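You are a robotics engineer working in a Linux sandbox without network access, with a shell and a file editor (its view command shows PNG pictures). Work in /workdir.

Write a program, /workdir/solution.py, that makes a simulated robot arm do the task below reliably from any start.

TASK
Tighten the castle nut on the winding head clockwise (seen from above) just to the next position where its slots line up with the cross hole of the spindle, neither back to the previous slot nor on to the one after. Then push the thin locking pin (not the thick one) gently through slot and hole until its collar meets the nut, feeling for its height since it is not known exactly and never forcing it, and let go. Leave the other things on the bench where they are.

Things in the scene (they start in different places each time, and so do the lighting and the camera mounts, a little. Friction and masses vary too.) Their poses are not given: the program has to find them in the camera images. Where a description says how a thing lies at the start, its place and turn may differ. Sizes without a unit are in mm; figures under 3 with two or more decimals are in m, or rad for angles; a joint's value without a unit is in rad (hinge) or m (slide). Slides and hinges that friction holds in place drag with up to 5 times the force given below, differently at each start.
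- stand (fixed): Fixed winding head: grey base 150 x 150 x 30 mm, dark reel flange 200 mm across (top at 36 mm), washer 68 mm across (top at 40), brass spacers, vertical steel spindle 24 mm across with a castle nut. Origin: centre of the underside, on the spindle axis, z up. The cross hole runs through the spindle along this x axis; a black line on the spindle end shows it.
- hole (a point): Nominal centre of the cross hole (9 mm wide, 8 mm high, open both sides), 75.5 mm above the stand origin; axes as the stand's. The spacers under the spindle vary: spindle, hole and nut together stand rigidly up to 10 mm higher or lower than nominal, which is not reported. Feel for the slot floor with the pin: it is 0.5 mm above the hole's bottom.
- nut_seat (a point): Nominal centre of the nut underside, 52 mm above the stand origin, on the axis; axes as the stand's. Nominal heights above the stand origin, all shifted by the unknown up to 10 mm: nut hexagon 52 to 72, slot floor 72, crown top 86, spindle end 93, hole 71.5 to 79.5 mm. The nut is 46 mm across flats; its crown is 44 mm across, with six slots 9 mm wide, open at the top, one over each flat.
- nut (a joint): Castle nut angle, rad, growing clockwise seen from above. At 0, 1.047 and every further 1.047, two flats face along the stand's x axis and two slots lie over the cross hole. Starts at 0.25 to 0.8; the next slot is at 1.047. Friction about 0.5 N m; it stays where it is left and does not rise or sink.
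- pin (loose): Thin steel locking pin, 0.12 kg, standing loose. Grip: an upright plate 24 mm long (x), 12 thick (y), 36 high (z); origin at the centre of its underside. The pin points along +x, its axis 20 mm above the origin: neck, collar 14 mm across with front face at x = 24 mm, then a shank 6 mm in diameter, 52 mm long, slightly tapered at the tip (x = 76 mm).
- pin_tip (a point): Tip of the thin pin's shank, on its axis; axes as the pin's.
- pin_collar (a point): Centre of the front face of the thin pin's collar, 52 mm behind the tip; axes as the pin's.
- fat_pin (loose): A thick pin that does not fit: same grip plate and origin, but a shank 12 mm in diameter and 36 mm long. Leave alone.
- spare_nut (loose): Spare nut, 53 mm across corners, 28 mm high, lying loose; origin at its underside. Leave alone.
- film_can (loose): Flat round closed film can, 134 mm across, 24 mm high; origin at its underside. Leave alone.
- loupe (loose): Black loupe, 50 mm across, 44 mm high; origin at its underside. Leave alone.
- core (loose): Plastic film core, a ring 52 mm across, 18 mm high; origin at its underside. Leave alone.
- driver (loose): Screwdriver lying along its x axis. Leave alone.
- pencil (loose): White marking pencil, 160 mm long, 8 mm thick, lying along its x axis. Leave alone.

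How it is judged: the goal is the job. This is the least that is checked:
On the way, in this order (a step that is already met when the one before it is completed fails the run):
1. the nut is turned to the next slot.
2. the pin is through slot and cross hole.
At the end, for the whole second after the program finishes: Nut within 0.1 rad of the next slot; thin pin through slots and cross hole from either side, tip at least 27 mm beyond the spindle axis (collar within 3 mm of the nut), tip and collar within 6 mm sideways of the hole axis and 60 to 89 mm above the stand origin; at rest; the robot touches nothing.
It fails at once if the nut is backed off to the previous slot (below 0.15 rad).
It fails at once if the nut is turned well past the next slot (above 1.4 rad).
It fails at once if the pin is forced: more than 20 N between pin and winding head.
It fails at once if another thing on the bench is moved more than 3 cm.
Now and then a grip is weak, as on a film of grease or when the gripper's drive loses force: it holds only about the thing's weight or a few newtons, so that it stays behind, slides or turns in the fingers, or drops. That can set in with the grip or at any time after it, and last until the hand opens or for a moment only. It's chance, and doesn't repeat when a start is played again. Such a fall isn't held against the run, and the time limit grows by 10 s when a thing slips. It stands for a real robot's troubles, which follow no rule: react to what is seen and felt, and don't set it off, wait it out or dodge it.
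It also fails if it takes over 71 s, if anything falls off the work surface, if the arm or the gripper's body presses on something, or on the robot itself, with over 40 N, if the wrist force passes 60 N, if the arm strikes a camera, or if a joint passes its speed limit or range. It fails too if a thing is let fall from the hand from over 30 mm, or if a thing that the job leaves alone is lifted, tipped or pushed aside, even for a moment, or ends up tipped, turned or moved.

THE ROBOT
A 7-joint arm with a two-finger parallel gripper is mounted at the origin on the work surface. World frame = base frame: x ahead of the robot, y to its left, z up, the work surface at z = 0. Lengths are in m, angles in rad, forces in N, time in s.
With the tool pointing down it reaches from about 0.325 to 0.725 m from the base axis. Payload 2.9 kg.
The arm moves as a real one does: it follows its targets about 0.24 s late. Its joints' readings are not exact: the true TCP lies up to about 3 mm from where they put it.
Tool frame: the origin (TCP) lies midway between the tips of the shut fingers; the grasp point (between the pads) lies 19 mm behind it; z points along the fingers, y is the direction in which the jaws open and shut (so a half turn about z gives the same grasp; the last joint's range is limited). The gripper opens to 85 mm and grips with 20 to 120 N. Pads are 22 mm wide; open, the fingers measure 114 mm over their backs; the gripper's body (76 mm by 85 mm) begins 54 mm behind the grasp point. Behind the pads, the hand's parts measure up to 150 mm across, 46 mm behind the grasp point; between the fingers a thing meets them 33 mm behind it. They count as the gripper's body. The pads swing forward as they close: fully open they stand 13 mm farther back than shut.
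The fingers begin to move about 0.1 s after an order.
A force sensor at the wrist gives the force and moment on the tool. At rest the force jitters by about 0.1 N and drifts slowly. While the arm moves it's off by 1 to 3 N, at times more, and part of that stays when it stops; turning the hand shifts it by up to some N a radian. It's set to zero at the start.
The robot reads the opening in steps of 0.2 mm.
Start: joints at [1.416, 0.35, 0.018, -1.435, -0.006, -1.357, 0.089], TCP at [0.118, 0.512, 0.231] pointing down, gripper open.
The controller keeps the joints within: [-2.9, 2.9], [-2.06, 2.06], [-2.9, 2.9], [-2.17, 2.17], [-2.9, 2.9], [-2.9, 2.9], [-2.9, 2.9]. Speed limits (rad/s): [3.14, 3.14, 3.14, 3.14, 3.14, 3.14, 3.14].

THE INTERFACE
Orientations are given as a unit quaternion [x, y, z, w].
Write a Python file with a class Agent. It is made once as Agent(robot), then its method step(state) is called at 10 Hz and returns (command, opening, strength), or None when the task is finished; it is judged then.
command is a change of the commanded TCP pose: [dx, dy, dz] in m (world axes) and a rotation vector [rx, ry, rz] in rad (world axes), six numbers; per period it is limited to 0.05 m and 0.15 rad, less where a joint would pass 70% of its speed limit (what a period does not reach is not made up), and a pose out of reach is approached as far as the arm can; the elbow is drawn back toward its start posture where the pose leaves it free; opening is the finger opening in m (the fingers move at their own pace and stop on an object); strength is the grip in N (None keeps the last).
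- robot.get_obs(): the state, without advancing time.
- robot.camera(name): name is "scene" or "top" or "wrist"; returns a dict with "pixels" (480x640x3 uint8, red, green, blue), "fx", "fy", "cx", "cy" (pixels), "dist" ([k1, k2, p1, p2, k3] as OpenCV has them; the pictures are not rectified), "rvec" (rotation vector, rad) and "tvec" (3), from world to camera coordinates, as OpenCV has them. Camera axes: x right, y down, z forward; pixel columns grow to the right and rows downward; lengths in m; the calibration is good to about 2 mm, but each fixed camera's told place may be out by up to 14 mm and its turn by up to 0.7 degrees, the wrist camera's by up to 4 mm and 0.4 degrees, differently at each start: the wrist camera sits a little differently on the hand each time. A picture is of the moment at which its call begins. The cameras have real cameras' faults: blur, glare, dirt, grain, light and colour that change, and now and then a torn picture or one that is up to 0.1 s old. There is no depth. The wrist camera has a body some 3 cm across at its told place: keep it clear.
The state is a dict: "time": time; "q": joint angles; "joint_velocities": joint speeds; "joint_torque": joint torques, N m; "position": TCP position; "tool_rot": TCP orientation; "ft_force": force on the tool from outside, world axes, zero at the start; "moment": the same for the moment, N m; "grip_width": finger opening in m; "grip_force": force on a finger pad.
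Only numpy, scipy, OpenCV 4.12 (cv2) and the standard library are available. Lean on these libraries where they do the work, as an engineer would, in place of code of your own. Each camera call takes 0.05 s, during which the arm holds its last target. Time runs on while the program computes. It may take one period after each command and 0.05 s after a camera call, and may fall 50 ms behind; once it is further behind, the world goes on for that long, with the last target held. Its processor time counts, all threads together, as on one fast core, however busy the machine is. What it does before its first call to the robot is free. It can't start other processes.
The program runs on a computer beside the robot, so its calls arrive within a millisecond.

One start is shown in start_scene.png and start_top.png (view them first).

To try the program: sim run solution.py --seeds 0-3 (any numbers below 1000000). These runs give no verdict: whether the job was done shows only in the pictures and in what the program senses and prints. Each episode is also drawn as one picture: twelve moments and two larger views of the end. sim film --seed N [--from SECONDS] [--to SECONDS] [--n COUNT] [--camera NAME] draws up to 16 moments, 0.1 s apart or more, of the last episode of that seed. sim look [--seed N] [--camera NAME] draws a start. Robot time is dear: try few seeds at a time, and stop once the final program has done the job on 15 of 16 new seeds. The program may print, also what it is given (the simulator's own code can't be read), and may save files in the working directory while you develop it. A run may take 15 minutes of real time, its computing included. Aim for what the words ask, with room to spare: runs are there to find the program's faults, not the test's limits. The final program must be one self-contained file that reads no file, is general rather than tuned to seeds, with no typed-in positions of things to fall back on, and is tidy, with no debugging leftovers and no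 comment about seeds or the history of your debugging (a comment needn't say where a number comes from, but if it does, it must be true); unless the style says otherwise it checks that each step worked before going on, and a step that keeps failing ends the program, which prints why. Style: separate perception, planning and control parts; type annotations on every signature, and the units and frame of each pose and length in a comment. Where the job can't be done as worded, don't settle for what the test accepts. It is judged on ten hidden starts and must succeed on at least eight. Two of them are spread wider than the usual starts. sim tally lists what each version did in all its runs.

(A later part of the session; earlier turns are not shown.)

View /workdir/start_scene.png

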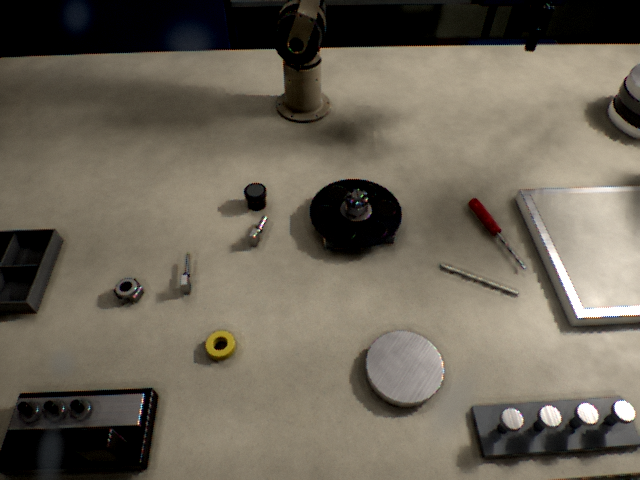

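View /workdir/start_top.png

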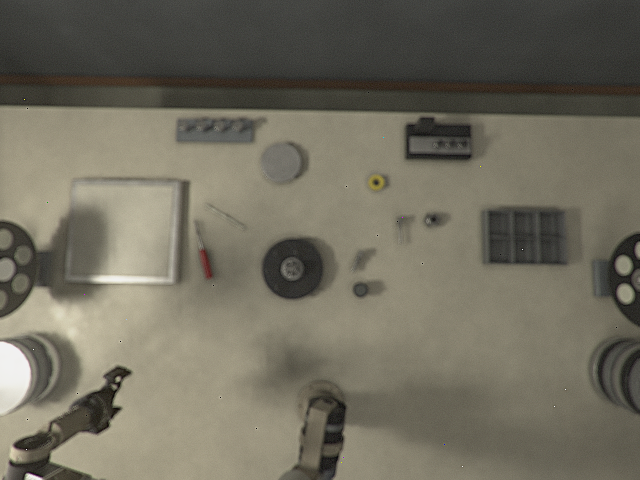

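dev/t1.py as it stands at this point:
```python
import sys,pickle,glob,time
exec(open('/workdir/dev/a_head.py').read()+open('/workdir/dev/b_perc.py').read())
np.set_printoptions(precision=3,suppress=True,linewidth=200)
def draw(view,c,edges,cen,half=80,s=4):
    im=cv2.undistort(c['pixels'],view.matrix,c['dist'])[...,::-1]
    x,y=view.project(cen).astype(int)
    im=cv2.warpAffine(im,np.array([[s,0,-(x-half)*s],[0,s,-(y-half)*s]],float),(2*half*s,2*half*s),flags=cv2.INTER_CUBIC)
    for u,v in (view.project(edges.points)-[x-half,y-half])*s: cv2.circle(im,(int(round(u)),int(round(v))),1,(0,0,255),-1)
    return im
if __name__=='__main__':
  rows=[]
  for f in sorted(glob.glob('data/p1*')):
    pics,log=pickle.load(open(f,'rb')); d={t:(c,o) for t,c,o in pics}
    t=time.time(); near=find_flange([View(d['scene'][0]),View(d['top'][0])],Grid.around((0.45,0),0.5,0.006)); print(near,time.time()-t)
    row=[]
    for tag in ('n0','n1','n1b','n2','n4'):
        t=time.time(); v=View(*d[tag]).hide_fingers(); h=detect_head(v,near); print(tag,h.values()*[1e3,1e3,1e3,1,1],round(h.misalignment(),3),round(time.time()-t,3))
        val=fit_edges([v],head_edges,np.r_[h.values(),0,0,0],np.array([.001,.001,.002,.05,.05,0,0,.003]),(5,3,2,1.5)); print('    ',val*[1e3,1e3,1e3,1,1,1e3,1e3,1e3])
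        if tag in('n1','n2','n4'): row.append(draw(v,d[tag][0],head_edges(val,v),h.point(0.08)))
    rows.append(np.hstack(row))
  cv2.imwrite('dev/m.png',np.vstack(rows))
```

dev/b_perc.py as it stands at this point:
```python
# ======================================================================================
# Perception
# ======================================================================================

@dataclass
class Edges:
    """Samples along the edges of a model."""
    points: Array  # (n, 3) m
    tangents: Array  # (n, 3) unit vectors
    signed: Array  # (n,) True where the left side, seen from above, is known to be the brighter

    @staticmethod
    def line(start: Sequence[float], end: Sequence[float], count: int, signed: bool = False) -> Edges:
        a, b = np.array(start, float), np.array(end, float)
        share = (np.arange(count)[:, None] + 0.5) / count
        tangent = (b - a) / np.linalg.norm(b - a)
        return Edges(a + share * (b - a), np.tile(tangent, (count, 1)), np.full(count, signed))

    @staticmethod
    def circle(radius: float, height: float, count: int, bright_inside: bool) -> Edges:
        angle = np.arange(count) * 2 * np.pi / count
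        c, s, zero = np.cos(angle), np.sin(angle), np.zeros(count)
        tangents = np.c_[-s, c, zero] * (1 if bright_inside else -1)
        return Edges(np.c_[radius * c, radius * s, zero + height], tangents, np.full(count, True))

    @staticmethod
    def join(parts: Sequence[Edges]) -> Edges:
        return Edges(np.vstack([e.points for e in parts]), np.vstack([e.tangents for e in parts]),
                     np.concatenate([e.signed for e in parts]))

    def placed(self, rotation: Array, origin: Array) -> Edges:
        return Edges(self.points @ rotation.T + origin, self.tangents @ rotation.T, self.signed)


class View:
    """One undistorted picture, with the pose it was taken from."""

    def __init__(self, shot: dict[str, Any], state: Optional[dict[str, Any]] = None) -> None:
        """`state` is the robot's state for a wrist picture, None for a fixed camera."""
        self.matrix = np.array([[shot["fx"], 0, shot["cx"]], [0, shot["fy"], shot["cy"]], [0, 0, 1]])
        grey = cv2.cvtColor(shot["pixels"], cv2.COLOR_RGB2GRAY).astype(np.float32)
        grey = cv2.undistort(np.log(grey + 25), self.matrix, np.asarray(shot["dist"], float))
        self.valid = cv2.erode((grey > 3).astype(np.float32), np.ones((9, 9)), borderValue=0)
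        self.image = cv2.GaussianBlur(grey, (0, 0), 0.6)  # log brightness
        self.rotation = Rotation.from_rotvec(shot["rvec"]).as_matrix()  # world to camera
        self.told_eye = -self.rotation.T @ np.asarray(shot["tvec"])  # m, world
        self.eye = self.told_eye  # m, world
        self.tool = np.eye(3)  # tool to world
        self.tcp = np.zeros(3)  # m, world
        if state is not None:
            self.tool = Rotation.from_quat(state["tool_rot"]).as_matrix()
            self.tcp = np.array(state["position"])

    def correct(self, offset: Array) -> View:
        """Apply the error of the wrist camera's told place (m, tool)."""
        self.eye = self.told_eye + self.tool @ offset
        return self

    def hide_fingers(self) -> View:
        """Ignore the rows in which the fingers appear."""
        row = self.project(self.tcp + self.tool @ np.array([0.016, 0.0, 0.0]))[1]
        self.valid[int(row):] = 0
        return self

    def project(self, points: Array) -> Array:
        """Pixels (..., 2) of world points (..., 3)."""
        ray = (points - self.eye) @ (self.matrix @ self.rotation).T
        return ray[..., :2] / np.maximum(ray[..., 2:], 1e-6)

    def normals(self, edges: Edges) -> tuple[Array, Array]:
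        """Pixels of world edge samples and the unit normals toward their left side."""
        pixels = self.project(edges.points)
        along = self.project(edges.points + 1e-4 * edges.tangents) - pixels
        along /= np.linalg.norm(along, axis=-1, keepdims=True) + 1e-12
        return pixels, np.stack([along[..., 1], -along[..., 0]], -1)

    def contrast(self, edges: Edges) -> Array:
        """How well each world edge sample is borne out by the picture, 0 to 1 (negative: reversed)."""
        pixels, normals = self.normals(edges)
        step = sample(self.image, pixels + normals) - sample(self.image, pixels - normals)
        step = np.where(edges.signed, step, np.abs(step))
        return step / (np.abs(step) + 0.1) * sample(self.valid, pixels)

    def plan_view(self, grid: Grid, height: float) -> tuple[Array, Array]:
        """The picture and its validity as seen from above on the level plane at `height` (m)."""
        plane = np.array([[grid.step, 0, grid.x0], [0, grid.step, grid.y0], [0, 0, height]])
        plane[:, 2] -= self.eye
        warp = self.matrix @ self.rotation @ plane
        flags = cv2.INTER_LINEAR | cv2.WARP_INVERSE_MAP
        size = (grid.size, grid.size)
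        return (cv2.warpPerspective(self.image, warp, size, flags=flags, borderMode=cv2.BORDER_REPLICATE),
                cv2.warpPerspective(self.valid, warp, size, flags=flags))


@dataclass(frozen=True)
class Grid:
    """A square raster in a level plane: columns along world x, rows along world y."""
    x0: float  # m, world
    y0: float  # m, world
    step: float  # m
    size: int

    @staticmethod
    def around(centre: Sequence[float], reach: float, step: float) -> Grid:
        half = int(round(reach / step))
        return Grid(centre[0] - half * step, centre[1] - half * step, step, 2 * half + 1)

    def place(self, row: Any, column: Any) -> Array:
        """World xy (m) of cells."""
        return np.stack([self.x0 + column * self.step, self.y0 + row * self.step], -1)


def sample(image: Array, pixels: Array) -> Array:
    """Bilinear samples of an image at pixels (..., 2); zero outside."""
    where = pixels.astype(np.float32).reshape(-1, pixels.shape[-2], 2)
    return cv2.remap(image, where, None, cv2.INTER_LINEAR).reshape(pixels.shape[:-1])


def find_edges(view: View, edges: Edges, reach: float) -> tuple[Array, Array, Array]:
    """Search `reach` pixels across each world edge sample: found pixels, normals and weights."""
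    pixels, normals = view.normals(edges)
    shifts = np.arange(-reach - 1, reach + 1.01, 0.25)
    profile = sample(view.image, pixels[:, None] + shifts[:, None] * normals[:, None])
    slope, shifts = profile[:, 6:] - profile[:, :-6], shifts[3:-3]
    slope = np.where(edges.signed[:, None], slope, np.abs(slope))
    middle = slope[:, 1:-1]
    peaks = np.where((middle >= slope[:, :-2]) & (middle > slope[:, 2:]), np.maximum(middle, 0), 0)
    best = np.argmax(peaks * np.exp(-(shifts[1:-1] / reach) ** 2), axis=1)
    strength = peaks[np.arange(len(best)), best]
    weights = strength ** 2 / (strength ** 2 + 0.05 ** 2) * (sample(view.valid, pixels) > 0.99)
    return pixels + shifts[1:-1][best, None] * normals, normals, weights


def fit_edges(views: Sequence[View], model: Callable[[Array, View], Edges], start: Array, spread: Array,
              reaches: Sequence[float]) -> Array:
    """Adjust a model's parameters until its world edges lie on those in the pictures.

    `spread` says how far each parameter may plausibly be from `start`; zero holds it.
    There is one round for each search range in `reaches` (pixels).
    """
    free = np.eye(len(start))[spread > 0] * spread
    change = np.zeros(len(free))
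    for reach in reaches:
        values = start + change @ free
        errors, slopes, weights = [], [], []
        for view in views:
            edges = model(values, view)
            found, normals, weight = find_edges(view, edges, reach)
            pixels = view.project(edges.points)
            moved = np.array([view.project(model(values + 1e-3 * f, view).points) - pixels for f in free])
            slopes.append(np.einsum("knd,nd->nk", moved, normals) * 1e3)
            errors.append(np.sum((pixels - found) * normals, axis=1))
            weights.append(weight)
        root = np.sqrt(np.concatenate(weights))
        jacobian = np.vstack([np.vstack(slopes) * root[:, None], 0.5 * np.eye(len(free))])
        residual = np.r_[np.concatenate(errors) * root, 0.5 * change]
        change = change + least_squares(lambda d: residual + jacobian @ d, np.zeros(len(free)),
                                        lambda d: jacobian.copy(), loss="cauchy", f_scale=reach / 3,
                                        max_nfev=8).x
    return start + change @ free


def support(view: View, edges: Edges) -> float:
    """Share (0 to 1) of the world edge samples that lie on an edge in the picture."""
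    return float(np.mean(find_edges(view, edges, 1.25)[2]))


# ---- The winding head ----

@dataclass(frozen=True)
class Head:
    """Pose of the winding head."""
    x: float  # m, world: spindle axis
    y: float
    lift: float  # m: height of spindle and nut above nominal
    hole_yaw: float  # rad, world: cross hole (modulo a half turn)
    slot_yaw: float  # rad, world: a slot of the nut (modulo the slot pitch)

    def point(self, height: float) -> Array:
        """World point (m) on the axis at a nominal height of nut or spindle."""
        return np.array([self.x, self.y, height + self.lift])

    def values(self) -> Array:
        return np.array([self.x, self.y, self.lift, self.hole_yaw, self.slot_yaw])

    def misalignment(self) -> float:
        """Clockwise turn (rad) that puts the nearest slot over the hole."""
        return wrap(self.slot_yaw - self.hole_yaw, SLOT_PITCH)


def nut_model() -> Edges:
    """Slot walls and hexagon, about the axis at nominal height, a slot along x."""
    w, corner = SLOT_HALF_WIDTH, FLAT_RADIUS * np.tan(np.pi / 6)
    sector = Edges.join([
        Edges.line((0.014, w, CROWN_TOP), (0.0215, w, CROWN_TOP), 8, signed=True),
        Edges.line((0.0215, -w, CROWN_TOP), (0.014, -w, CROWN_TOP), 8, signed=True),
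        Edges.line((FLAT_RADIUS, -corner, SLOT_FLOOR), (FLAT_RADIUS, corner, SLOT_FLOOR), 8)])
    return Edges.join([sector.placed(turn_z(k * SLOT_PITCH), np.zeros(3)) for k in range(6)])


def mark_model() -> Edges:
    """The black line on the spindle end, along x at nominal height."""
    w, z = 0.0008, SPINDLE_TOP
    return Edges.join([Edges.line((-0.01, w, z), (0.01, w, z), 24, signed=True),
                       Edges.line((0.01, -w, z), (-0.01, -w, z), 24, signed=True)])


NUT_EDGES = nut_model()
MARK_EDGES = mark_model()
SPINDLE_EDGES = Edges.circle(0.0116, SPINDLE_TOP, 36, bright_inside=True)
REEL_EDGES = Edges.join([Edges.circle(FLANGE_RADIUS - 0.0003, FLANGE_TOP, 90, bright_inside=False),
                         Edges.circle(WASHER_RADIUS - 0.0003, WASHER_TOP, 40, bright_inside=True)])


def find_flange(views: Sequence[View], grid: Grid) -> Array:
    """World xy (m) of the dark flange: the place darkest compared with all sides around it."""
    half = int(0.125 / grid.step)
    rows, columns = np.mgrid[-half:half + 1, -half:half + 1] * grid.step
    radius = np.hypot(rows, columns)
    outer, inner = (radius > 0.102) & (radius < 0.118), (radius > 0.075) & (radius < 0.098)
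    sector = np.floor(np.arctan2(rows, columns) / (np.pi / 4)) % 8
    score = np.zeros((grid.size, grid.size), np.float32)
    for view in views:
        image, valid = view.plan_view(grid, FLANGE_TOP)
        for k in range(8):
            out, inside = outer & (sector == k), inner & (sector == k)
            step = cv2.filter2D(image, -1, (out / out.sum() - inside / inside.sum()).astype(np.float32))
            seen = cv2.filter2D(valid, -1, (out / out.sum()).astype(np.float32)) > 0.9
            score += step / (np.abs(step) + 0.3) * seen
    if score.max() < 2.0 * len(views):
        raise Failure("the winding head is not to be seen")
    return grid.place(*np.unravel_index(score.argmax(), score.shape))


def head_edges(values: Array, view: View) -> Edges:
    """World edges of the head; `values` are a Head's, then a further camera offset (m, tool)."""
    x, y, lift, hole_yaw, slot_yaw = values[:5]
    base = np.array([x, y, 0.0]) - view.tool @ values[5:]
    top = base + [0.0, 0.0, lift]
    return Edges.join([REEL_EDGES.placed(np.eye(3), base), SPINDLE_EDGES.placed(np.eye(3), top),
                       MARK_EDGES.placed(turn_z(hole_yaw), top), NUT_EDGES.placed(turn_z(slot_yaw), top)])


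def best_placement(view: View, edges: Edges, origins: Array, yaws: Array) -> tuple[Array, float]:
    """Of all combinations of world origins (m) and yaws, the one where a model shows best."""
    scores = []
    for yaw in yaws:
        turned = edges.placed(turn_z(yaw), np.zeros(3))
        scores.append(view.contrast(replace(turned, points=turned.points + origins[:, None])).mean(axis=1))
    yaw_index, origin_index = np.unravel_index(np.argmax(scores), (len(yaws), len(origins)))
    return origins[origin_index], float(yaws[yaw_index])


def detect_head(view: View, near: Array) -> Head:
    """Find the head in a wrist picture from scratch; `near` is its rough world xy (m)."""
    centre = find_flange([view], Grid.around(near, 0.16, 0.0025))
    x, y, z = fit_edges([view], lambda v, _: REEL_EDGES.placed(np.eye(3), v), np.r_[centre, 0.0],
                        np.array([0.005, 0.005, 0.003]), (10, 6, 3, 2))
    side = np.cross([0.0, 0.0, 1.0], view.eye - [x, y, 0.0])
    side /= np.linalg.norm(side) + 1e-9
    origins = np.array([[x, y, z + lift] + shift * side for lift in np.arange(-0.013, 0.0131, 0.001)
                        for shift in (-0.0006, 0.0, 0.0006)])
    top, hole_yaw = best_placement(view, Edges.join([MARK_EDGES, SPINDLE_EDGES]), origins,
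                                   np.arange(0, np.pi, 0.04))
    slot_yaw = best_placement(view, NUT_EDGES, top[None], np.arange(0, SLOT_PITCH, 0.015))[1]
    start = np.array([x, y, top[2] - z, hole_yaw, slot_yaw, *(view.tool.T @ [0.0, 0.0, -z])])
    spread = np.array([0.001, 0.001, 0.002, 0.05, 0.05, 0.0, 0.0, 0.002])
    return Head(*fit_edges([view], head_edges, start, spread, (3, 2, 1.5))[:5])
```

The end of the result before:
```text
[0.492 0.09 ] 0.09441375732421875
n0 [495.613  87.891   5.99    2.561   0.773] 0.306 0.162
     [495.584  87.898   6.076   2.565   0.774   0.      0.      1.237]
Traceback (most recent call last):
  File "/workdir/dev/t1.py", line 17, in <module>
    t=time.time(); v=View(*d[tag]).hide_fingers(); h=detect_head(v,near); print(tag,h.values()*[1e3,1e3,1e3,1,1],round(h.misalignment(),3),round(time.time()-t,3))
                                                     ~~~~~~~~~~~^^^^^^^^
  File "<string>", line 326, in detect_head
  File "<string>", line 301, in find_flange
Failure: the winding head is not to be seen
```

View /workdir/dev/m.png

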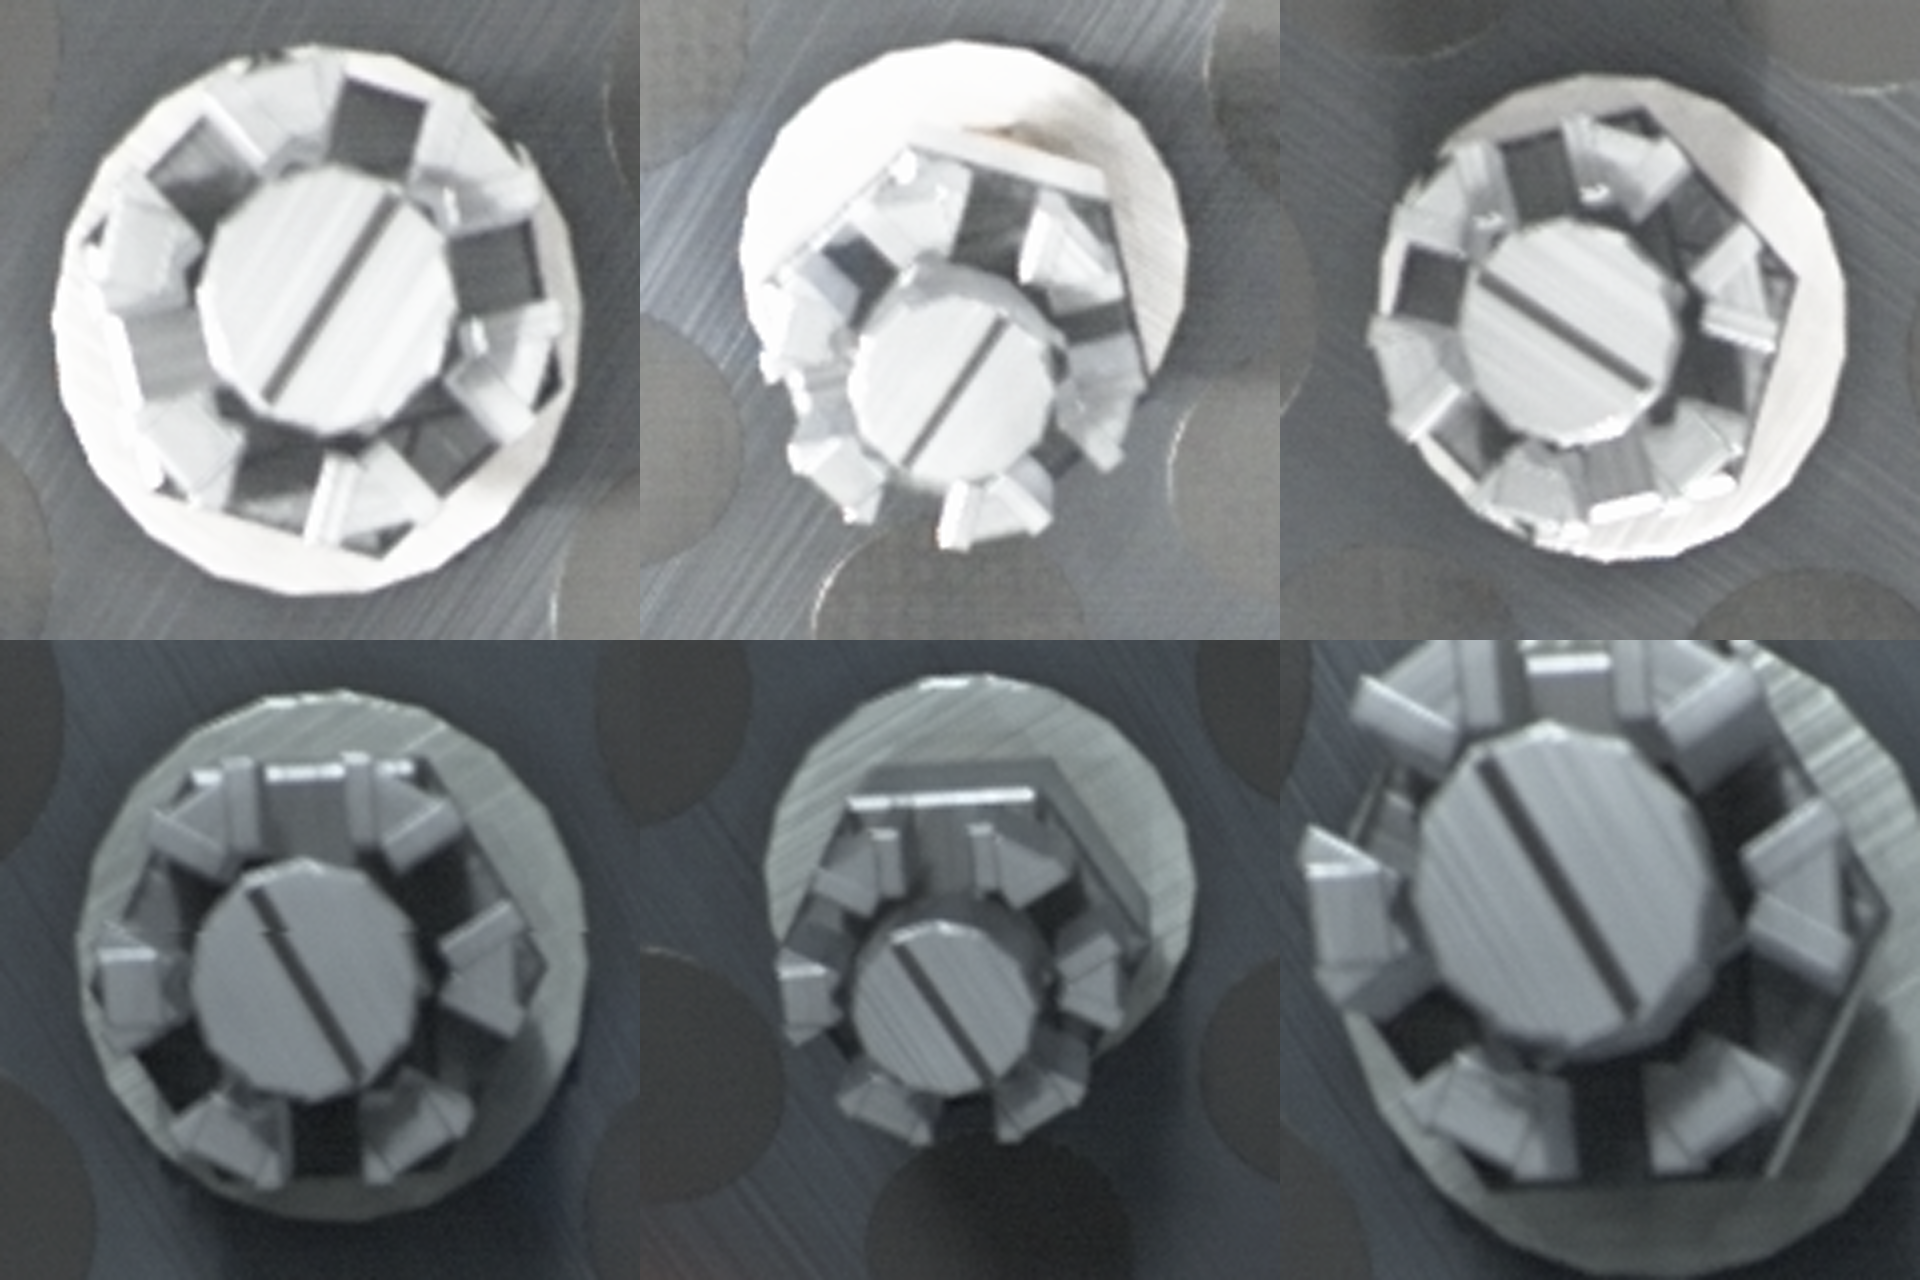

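```bash
cd /workdir; sed -i 's/score.max() < 2.0 \* len/score.max() < 1.0 * len/' dev/b_perc.py; python3 dev/t1.py
```

View /workdir/dev/m.png

```text
[0.492 0.09 ] 0.06186056137084961
n0 [495.613  87.891   5.99    2.561   0.773] 0.306 0.142
     [495.584  87.898   6.076   2.565   0.774   0.      0.      1.237]
n1 [514.646  77.705   8.674   1.135   0.387] 0.299 0.146
     [514.624  77.696   8.877   1.132   0.386   0.      0.      2.314]
n1b [514.864  77.597   6.784   1.19    0.383] 0.24 0.146
     [514.772  77.774   7.69    1.181   0.389   0.      0.      2.927]
n2 [495.634  87.832   8.49    2.553   0.758] 0.3 0.164
     [495.632  87.837   8.511   2.551   0.758   0.      0.      0.619]
n4 [496.169  91.705   5.181   2.56    0.765] 0.299 0.187
     [496.177  91.702   5.122   2.56    0.764   0.      0.      1.081]
[0.63 0.18] 0.07505249977111816
n0 [633.584 180.193  -4.357   0.538   0.051] -0.487 0.156
     [633.601 180.193  -4.277   0.537   0.051   0.      0.      0.23 ]
n1 [669.896 180.213 -15.288   1.284   0.168] -0.068 0.176
     [669.987 180.254 -14.995   1.281   0.168   0.      0.      2.616]
n1b [671.035 180.017  -7.561   1.407   0.067] -0.293 0.106
     [671.593 180.274 -11.557   1.395   0.065   0.      0.      4.172]
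n2 [633.21  180.481  -3.929   0.555   0.043] -0.512 0.116
     [633.221 180.481  -3.914   0.549   0.043   0.      0.     -0.19 ]
n4 [637.346 179.813  -3.019   0.54    0.052] -0.488 0.141
     [637.333 179.833  -3.134   0.538   0.052   0.      0.     -0.016]
```

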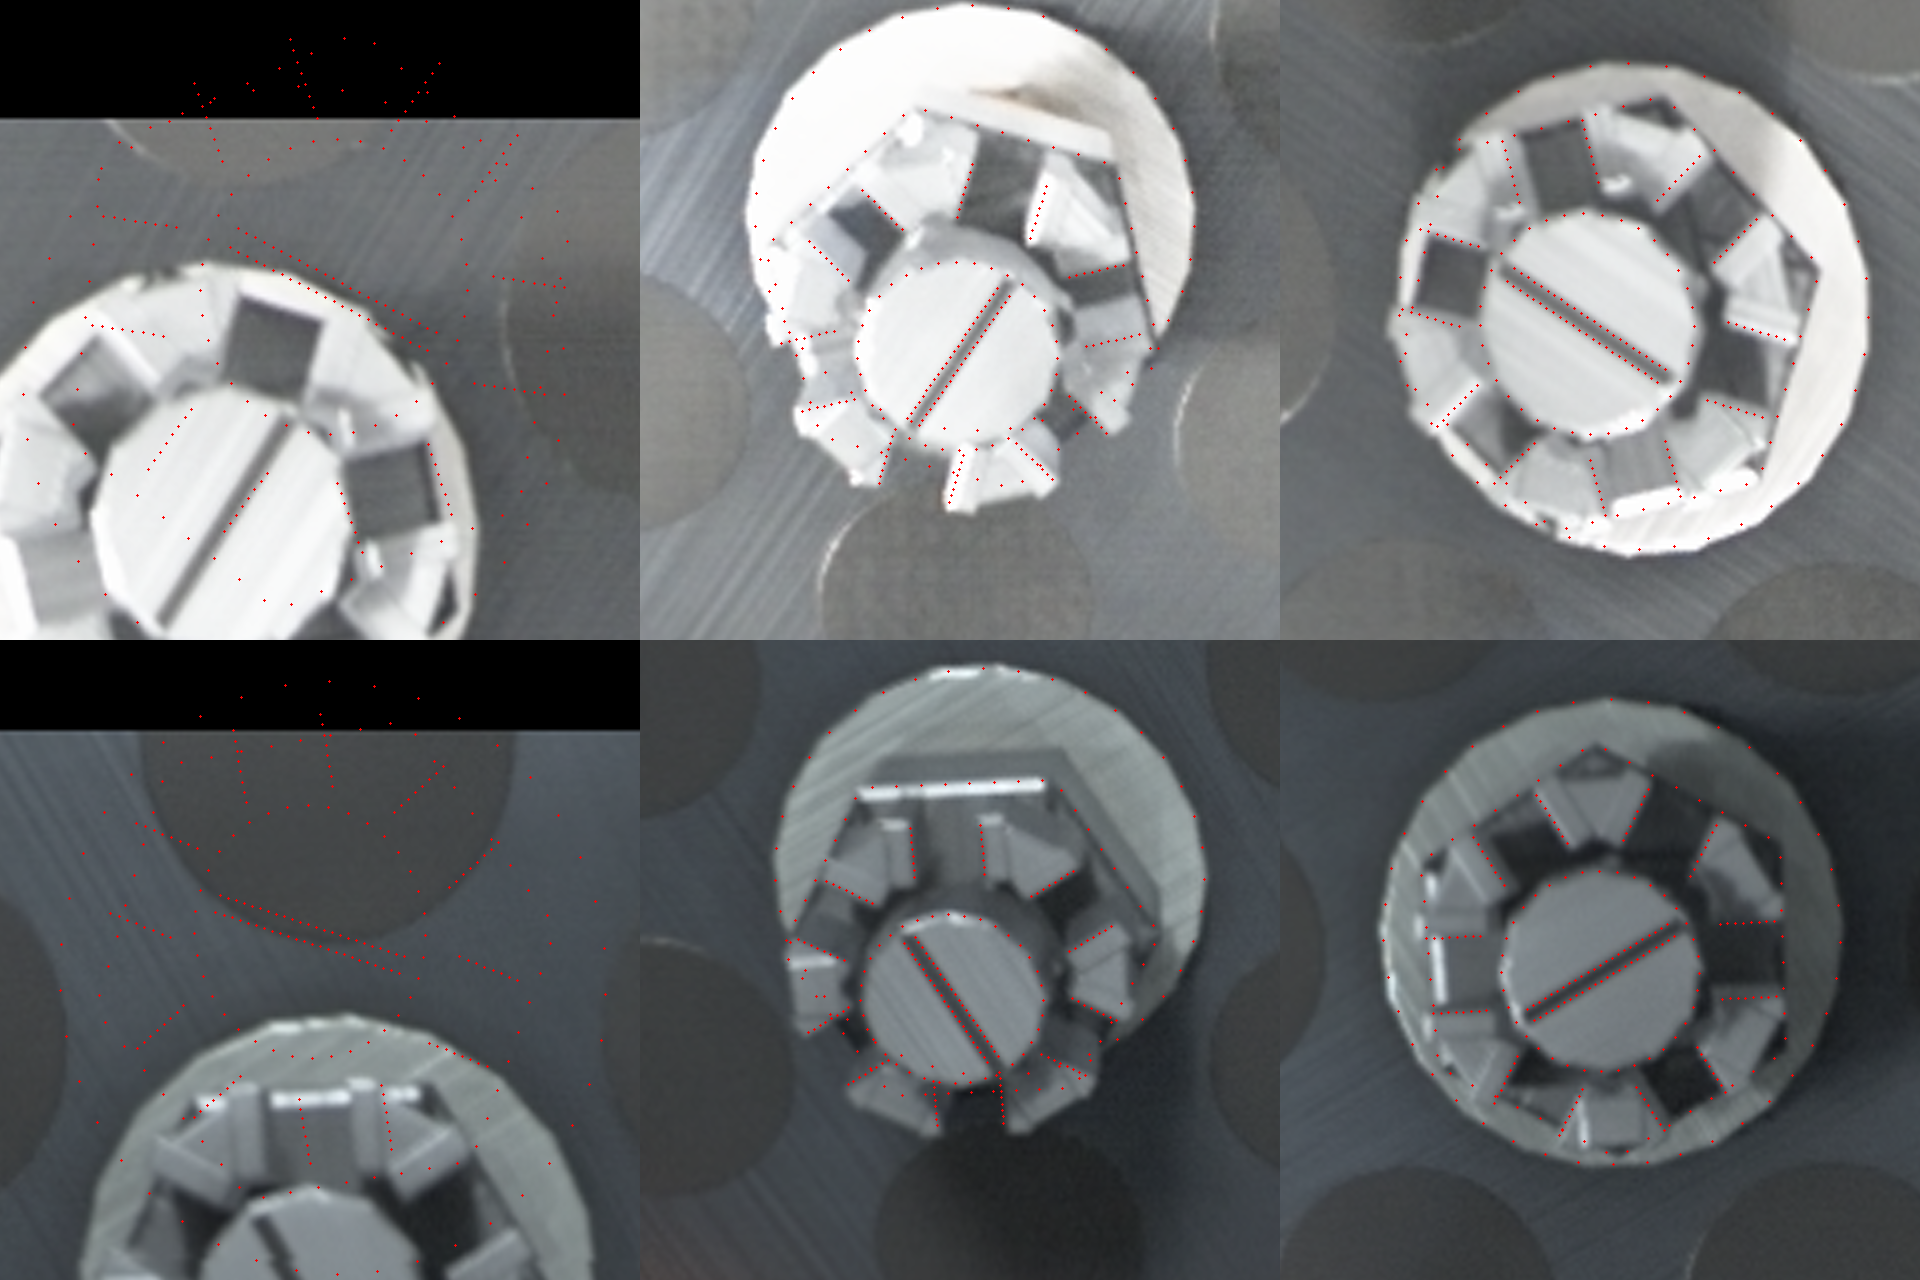

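```bash
cd /workdir; python3 - <<'E'
s=open('dev/b_perc.py').read()
old=s[s.index("        grey = cv2.cvtColor(shot"):s.index("        self.rotation = Rotation.from_rotvec(shot")]
new='''        grey = np.log(cv2.cvtColor(shot["pixels"], cv2.COLOR_RGB2GRAY).astype(np.float32) + 25)
        maps = cv2.initUndistortRectifyMap(self.matrix, np.asarray(shot["dist"], float), None, self.matrix,
                                           grey.shape[::-1], cv2.CV_32FC1)
        grey = cv2.remap(grey, *maps, cv2.INTER_LINEAR, borderMode=cv2.BORDER_REPLICATE)
        self.image = cv2.GaussianBlur(grey, (0, 0), 0.6)  # log brightness
        self.valid = np.pad(np.ones_like(grey)[5:-5, 5:-5], 5)  # 1 where the picture is of use
'''
s=s.replace(old,new)
s+='''# ---- The pins ----

@dataclass(frozen=True)
class Pin:
    """Pose of a pin that rests on a level surface."""
    x: float  # m, world: origin of the pin frame
    y: float
    yaw: float  # rad, world: toward the tip
    roll: float  # rad about the shank: 0 standing, a quarter turn either way lying on its side
    ground: float  # m, world: height of the surface
    quality: float = 0.0  # share of its edges that were seen

    def origin(self) -> Array:
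        """Origin of the pin frame (m, world)."""
        return np.array([self.x, self.y, self.ground + (THIN.collar_radius if self.roll else PLATE_BELOW)])

    def rotation(self) -> Array:
        """Pin frame to world."""
        return turn_z(self.yaw) @ Rotation.from_rotvec([self.roll, 0.0, 0.0]).as_matrix()


def shank_model(shape: PinShape, eye: Array) -> Edges:
    """Outline of shank and collar (pin frame) as seen from `eye` (m, pin frame)."""
    toward = np.array([0.0, eye[1], eye[2]]) / np.hypot(eye[1], eye[2])
    side, axis = np.cross(toward, [1.0, 0.0, 0.0]), np.array([1.0, 0.0, 0.0])
    parts = [Edges.line((COLLAR_FRONT + 0.004) * axis + sign * shape.shank_radius * side,
                        (shape.tip - 0.003) * axis + sign * shape.shank_radius * side, 22)
             for sign in (-1, 1)]
    tip_side = 1.0 if eye[0] < shape.tip else -1.0
    for x, radius, angles in ((COLLAR_BACK, shape.collar_radius, np.linspace(-1.1, 1.1, 8)),
                              (COLLAR_FRONT, shape.collar_radius, np.linspace(-1.1, 1.1, 8)),
                              (shape.tip, tip_side * (shape.shank_radius - 0.0005), np.linspace(-0.7, 0.7, 8))):
        c, s = np.cos(angles)[:, None], np.sin(angles)[:, None]
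        parts.append(Edges(x * axis + radius * (c * toward + s * side), c * side - s * toward,
                           np.full(len(angles), False)))
    return Edges.join(parts)


def plate_model(eye: Array) -> Edges:
    """The edges of the grip plate (pin frame) that face `eye` (m, pin frame)."""
    bounds = np.array([[-PLATE_HALF_LENGTH, PLATE_HALF_LENGTH], [-PLATE_HALF_THICKNESS, PLATE_HALF_THICKNESS],
                       [-PLATE_BELOW, PLATE_ABOVE]])
    facing = np.c_[eye < bounds[:, 0], eye > bounds[:, 1]]
    parts = []
    for along in range(3):
        a, b = (along + 1) % 3, (along + 2) % 3
        sight = np.hypot(eye[a], eye[b]) / np.linalg.norm(eye)
        count = int(np.ptp(bounds[along]) * sight / 0.0025)
        for i, j in np.ndindex(2, 2):
            if count > 1 and (facing[a, i] or facing[b, j]):
                ends = bounds.T.copy()
                ends[:, a], ends[:, b] = bounds[a, i], bounds[b, j]
                parts.append(Edges.line(ends[0], ends[1], count))
    return Edges.join(parts)


def edge_field(view: View, grid: Grid, height: float) -> tuple[Array, Array]:
    """Edges in the plan view at `height` (m): cosine and sine of twice their yaw, times their strength."""
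    image, valid = view.plan_view(grid, height)
    dx, dy = cv2.Sobel(image, -1, 1, 0, scale=1 / 4), cv2.Sobel(image, -1, 0, 1, scale=1 / 4)
    scale = valid / (dx * dx + dy * dy + 0.1 ** 2)
    return (dy * dy - dx * dx) * scale, -2 * dx * dy * scale


def pin_candidates(view: View, grid: Grid, lying: bool, ground: float, count: int) -> list[Pin]:
    """The places in a picture that look most like the thin pin, resting on the level `ground` (m)."""
    shank_height, top_height, half_width = ((THIN.collar_radius, 2 * PLATE_HALF_THICKNESS, 0.018) if lying else
                                            (PLATE_BELOW, PLATE_BELOW + PLATE_ABOVE, PLATE_HALF_THICKNESS))
    margin = int(0.1 / grid.step) + 1
    wide = Grid(grid.x0 - margin * grid.step, grid.y0 - margin * grid.step, grid.step, grid.size + 2 * margin)
    fields = [edge_field(view, wide, ground + height) for height in (shank_height, top_height)]

    def mean_at(field: Array, yaw: float, xs: Sequence[float], ys: Sequence[float]) -> Array:
        """For every place of the pin, the mean of a field over points (m, pin frame)."""
        cells = np.array([(x, y) for x in xs for y in ys]) @ turn_z(yaw)[:2, :2].T / grid.step
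        total = np.zeros((grid.size, grid.size), np.float32)
        for column, row in np.rint(cells).astype(int) + margin:
            total += field[row:row + grid.size, column:column + grid.size]
        return total / len(cells)

    best = np.full((grid.size, grid.size), -np.inf, np.float32)
    best_yaw = np.zeros_like(best)
    radius, along_shank = THIN.shank_radius, np.linspace(0.029, 0.072, 7)
    for yaw in np.linspace(-np.pi, np.pi, 80, endpoint=False).tolist():
        shank, top = (cv2.addWeighted(c, np.cos(2 * yaw), s, np.sin(2 * yaw), 0) for c, s in fields)
        score = (np.minimum(mean_at(shank, yaw, along_shank, [radius]), mean_at(shank, yaw, along_shank, [-radius]))
                 - 0.6 * np.maximum(mean_at(shank, yaw, (0.083, 0.092), (-radius, radius)), 0)
                 + 0.6 * mean_at(top, yaw, (-0.007, 0.0, 0.007), (-half_width, half_width))
                 - 0.4 * mean_at(top, yaw, (-0.012, 0.012), (-half_width / 2, half_width / 2))
                 - 0.2 * mean_at(shank, yaw, (COLLAR_FRONT, THIN.tip), [0.0]))
        best_yaw[score > best] = yaw
        np.maximum(best, score, out=best)
    pins = []
    for _ in range(count):
        row, column = np.unravel_index(best.argmax(), best.shape)
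        pins.append(Pin(*grid.place(row, column), float(best_yaw[row, column]), np.pi / 2 * lying, ground,
                        float(best[row, column])))
        cv2.circle(best, (int(column), int(row)), int(0.015 / grid.step), -9.0, -1)
    return pins


def fit_pin(view: View, guess: Pin, shape: PinShape) -> Pin:
    """Refine the pose of a resting pin; its quality is that of the worse seen of shank and plate."""
    eye = guess.rotation().T @ (view.eye - guess.origin())
    shank, plate = shank_model(shape, eye), plate_model(eye)
    whole = Edges.join([shank, plate])

    def posed(values: Array) -> Pin:
        return replace(guess, x=values[0], y=values[1], yaw=values[2])

    pin = posed(fit_edges([view], lambda v, _: whole.placed(posed(v).rotation(), posed(v).origin()),
                          np.array([guess.x, guess.y, guess.yaw]), np.array([0.003, 0.003, 0.08]), (4, 3, 2)))
    seen = [support(view, part.placed(pin.rotation(), pin.origin())) for part in (shank, plate)]
    return replace(pin, quality=(2 * seen[0] + seen[1]) / 3)


'''
open('dev/b_perc.py','w').write(s)
E
cat > dev/t2.py <<'E'
__name__='x'
exec(open('/workdir/dev/t1.py').read())
rows=[]
for f in sorted(glob.glob('data/p1*')):
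    pics,log=pickle.load(open(f,'rb')); d={t:(c,o) for t,c,o in pics}
    row=[]
    for tag in ('p0','p1','p2'):
        v=View(*d[tag]); t=time.time(); cs=pin_candidates(v,Grid.around((0.5,-0.17),0.15,0.00125),False,0,4); t=time.time()-t
        print(tag,round(t,2))
        fs=[]
        for c in cs:
            a,b=fit_pin(v,c,THIN),fit_pin(v,c,THICK); fs.append(a)
            print('  ',np.array([c.x,c.y,c.yaw,c.quality]),np.array([a.x,a.y,a.yaw,a.quality,b.quality]))
        p=max(fs,key=lambda p:p.quality); eye=p.rotation().T@(v.eye-p.origin())
        row.append(draw(v,d[tag][0],Edges.join([shank_model(THIN,eye),plate_model(eye)]).placed(p.rotation(),p.origin()),p.origin()+0.03*heading(p.yaw)))
    rows.append(np.hstack(row))
cv2.imwrite('dev/m.png',np.vstack(rows))
c=dict(d['scene'][0]); ims=[]
for i in range(2,17):
    im=cv2.imread(f'pics/look_{i}.png'); c['pixels']=im[...,::-1].copy(); v=View(c)
    t=time.time(); cs=pin_candidates(v,Grid.around((0.45,0),0.4,0.0018),False,0,5); t=time.time()-t
    for k,p in enumerate(cs):
        a,b=v.project(np.array([p.origin(),p.origin()+.076*heading(p.yaw)])).astype(int)
        cv2.line(im,a+[6,0],b+[6,0],(0,0,255) if k==0 else (0,255,0),1); cv2.putText(im,'%d:%.2f'%(k,p.quality),a+[8,0],0,0.35,(0,255,255))
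    ims.append(im[130:450,80:560])
print(t)
ims.append(ims[0]*0)
cv2.imwrite('dev/m2.png',np.vstack([np.hstack(ims[i*4:i*4+4]) for i in range(4)]))
E
python3 dev/t1.py | grep -v '^  '; python3 dev/t2.py
```

View /workdir/dev/m.png

View /workdir/dev/m2.png

```text
[0.492 0.09 ] 0.06058025360107422
n0 [495.595  87.901   5.875   2.561   0.773] 0.307 0.105
n1 [514.65   77.687   8.594   1.137   0.386] 0.296 0.105
n1b [514.914  77.631   6.991   1.185   0.387] 0.249 0.105
n2 [495.634  87.832   8.49    2.553   0.758] 0.3 0.106
n4 [496.16   91.708   5.109   2.559   0.765] 0.301 0.102
[0.63 0.18] 0.0600128173828125
n0 [633.584 180.192  -4.356   0.538   0.051] -0.487 0.107
n1 [669.773 180.258 -14.448   1.255   0.17 ] -0.038 0.106
n1b [671.037 180.028  -7.67    1.394   0.066] -0.281 0.108
n2 [633.21  180.481  -3.929   0.555   0.043] -0.512 0.102
n4 [637.346 179.813  -3.019   0.54    0.052] -0.488 0.103
Traceback (most recent call last):
  File "/workdir/dev/t2.py", line 2, in <module>
    exec(open('/workdir/dev/t1.py').read())
    ~~~~^^^^^^^^^^^^^^^^^^^^^^^^^^^^^^^^^^^
  File "<string>", line 2, in <module>
  File "<string>", line 39, in <module>
AttributeError: 'NoneType' object has no attribute '__dict__'. Did you mean: '__dir__'?
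```

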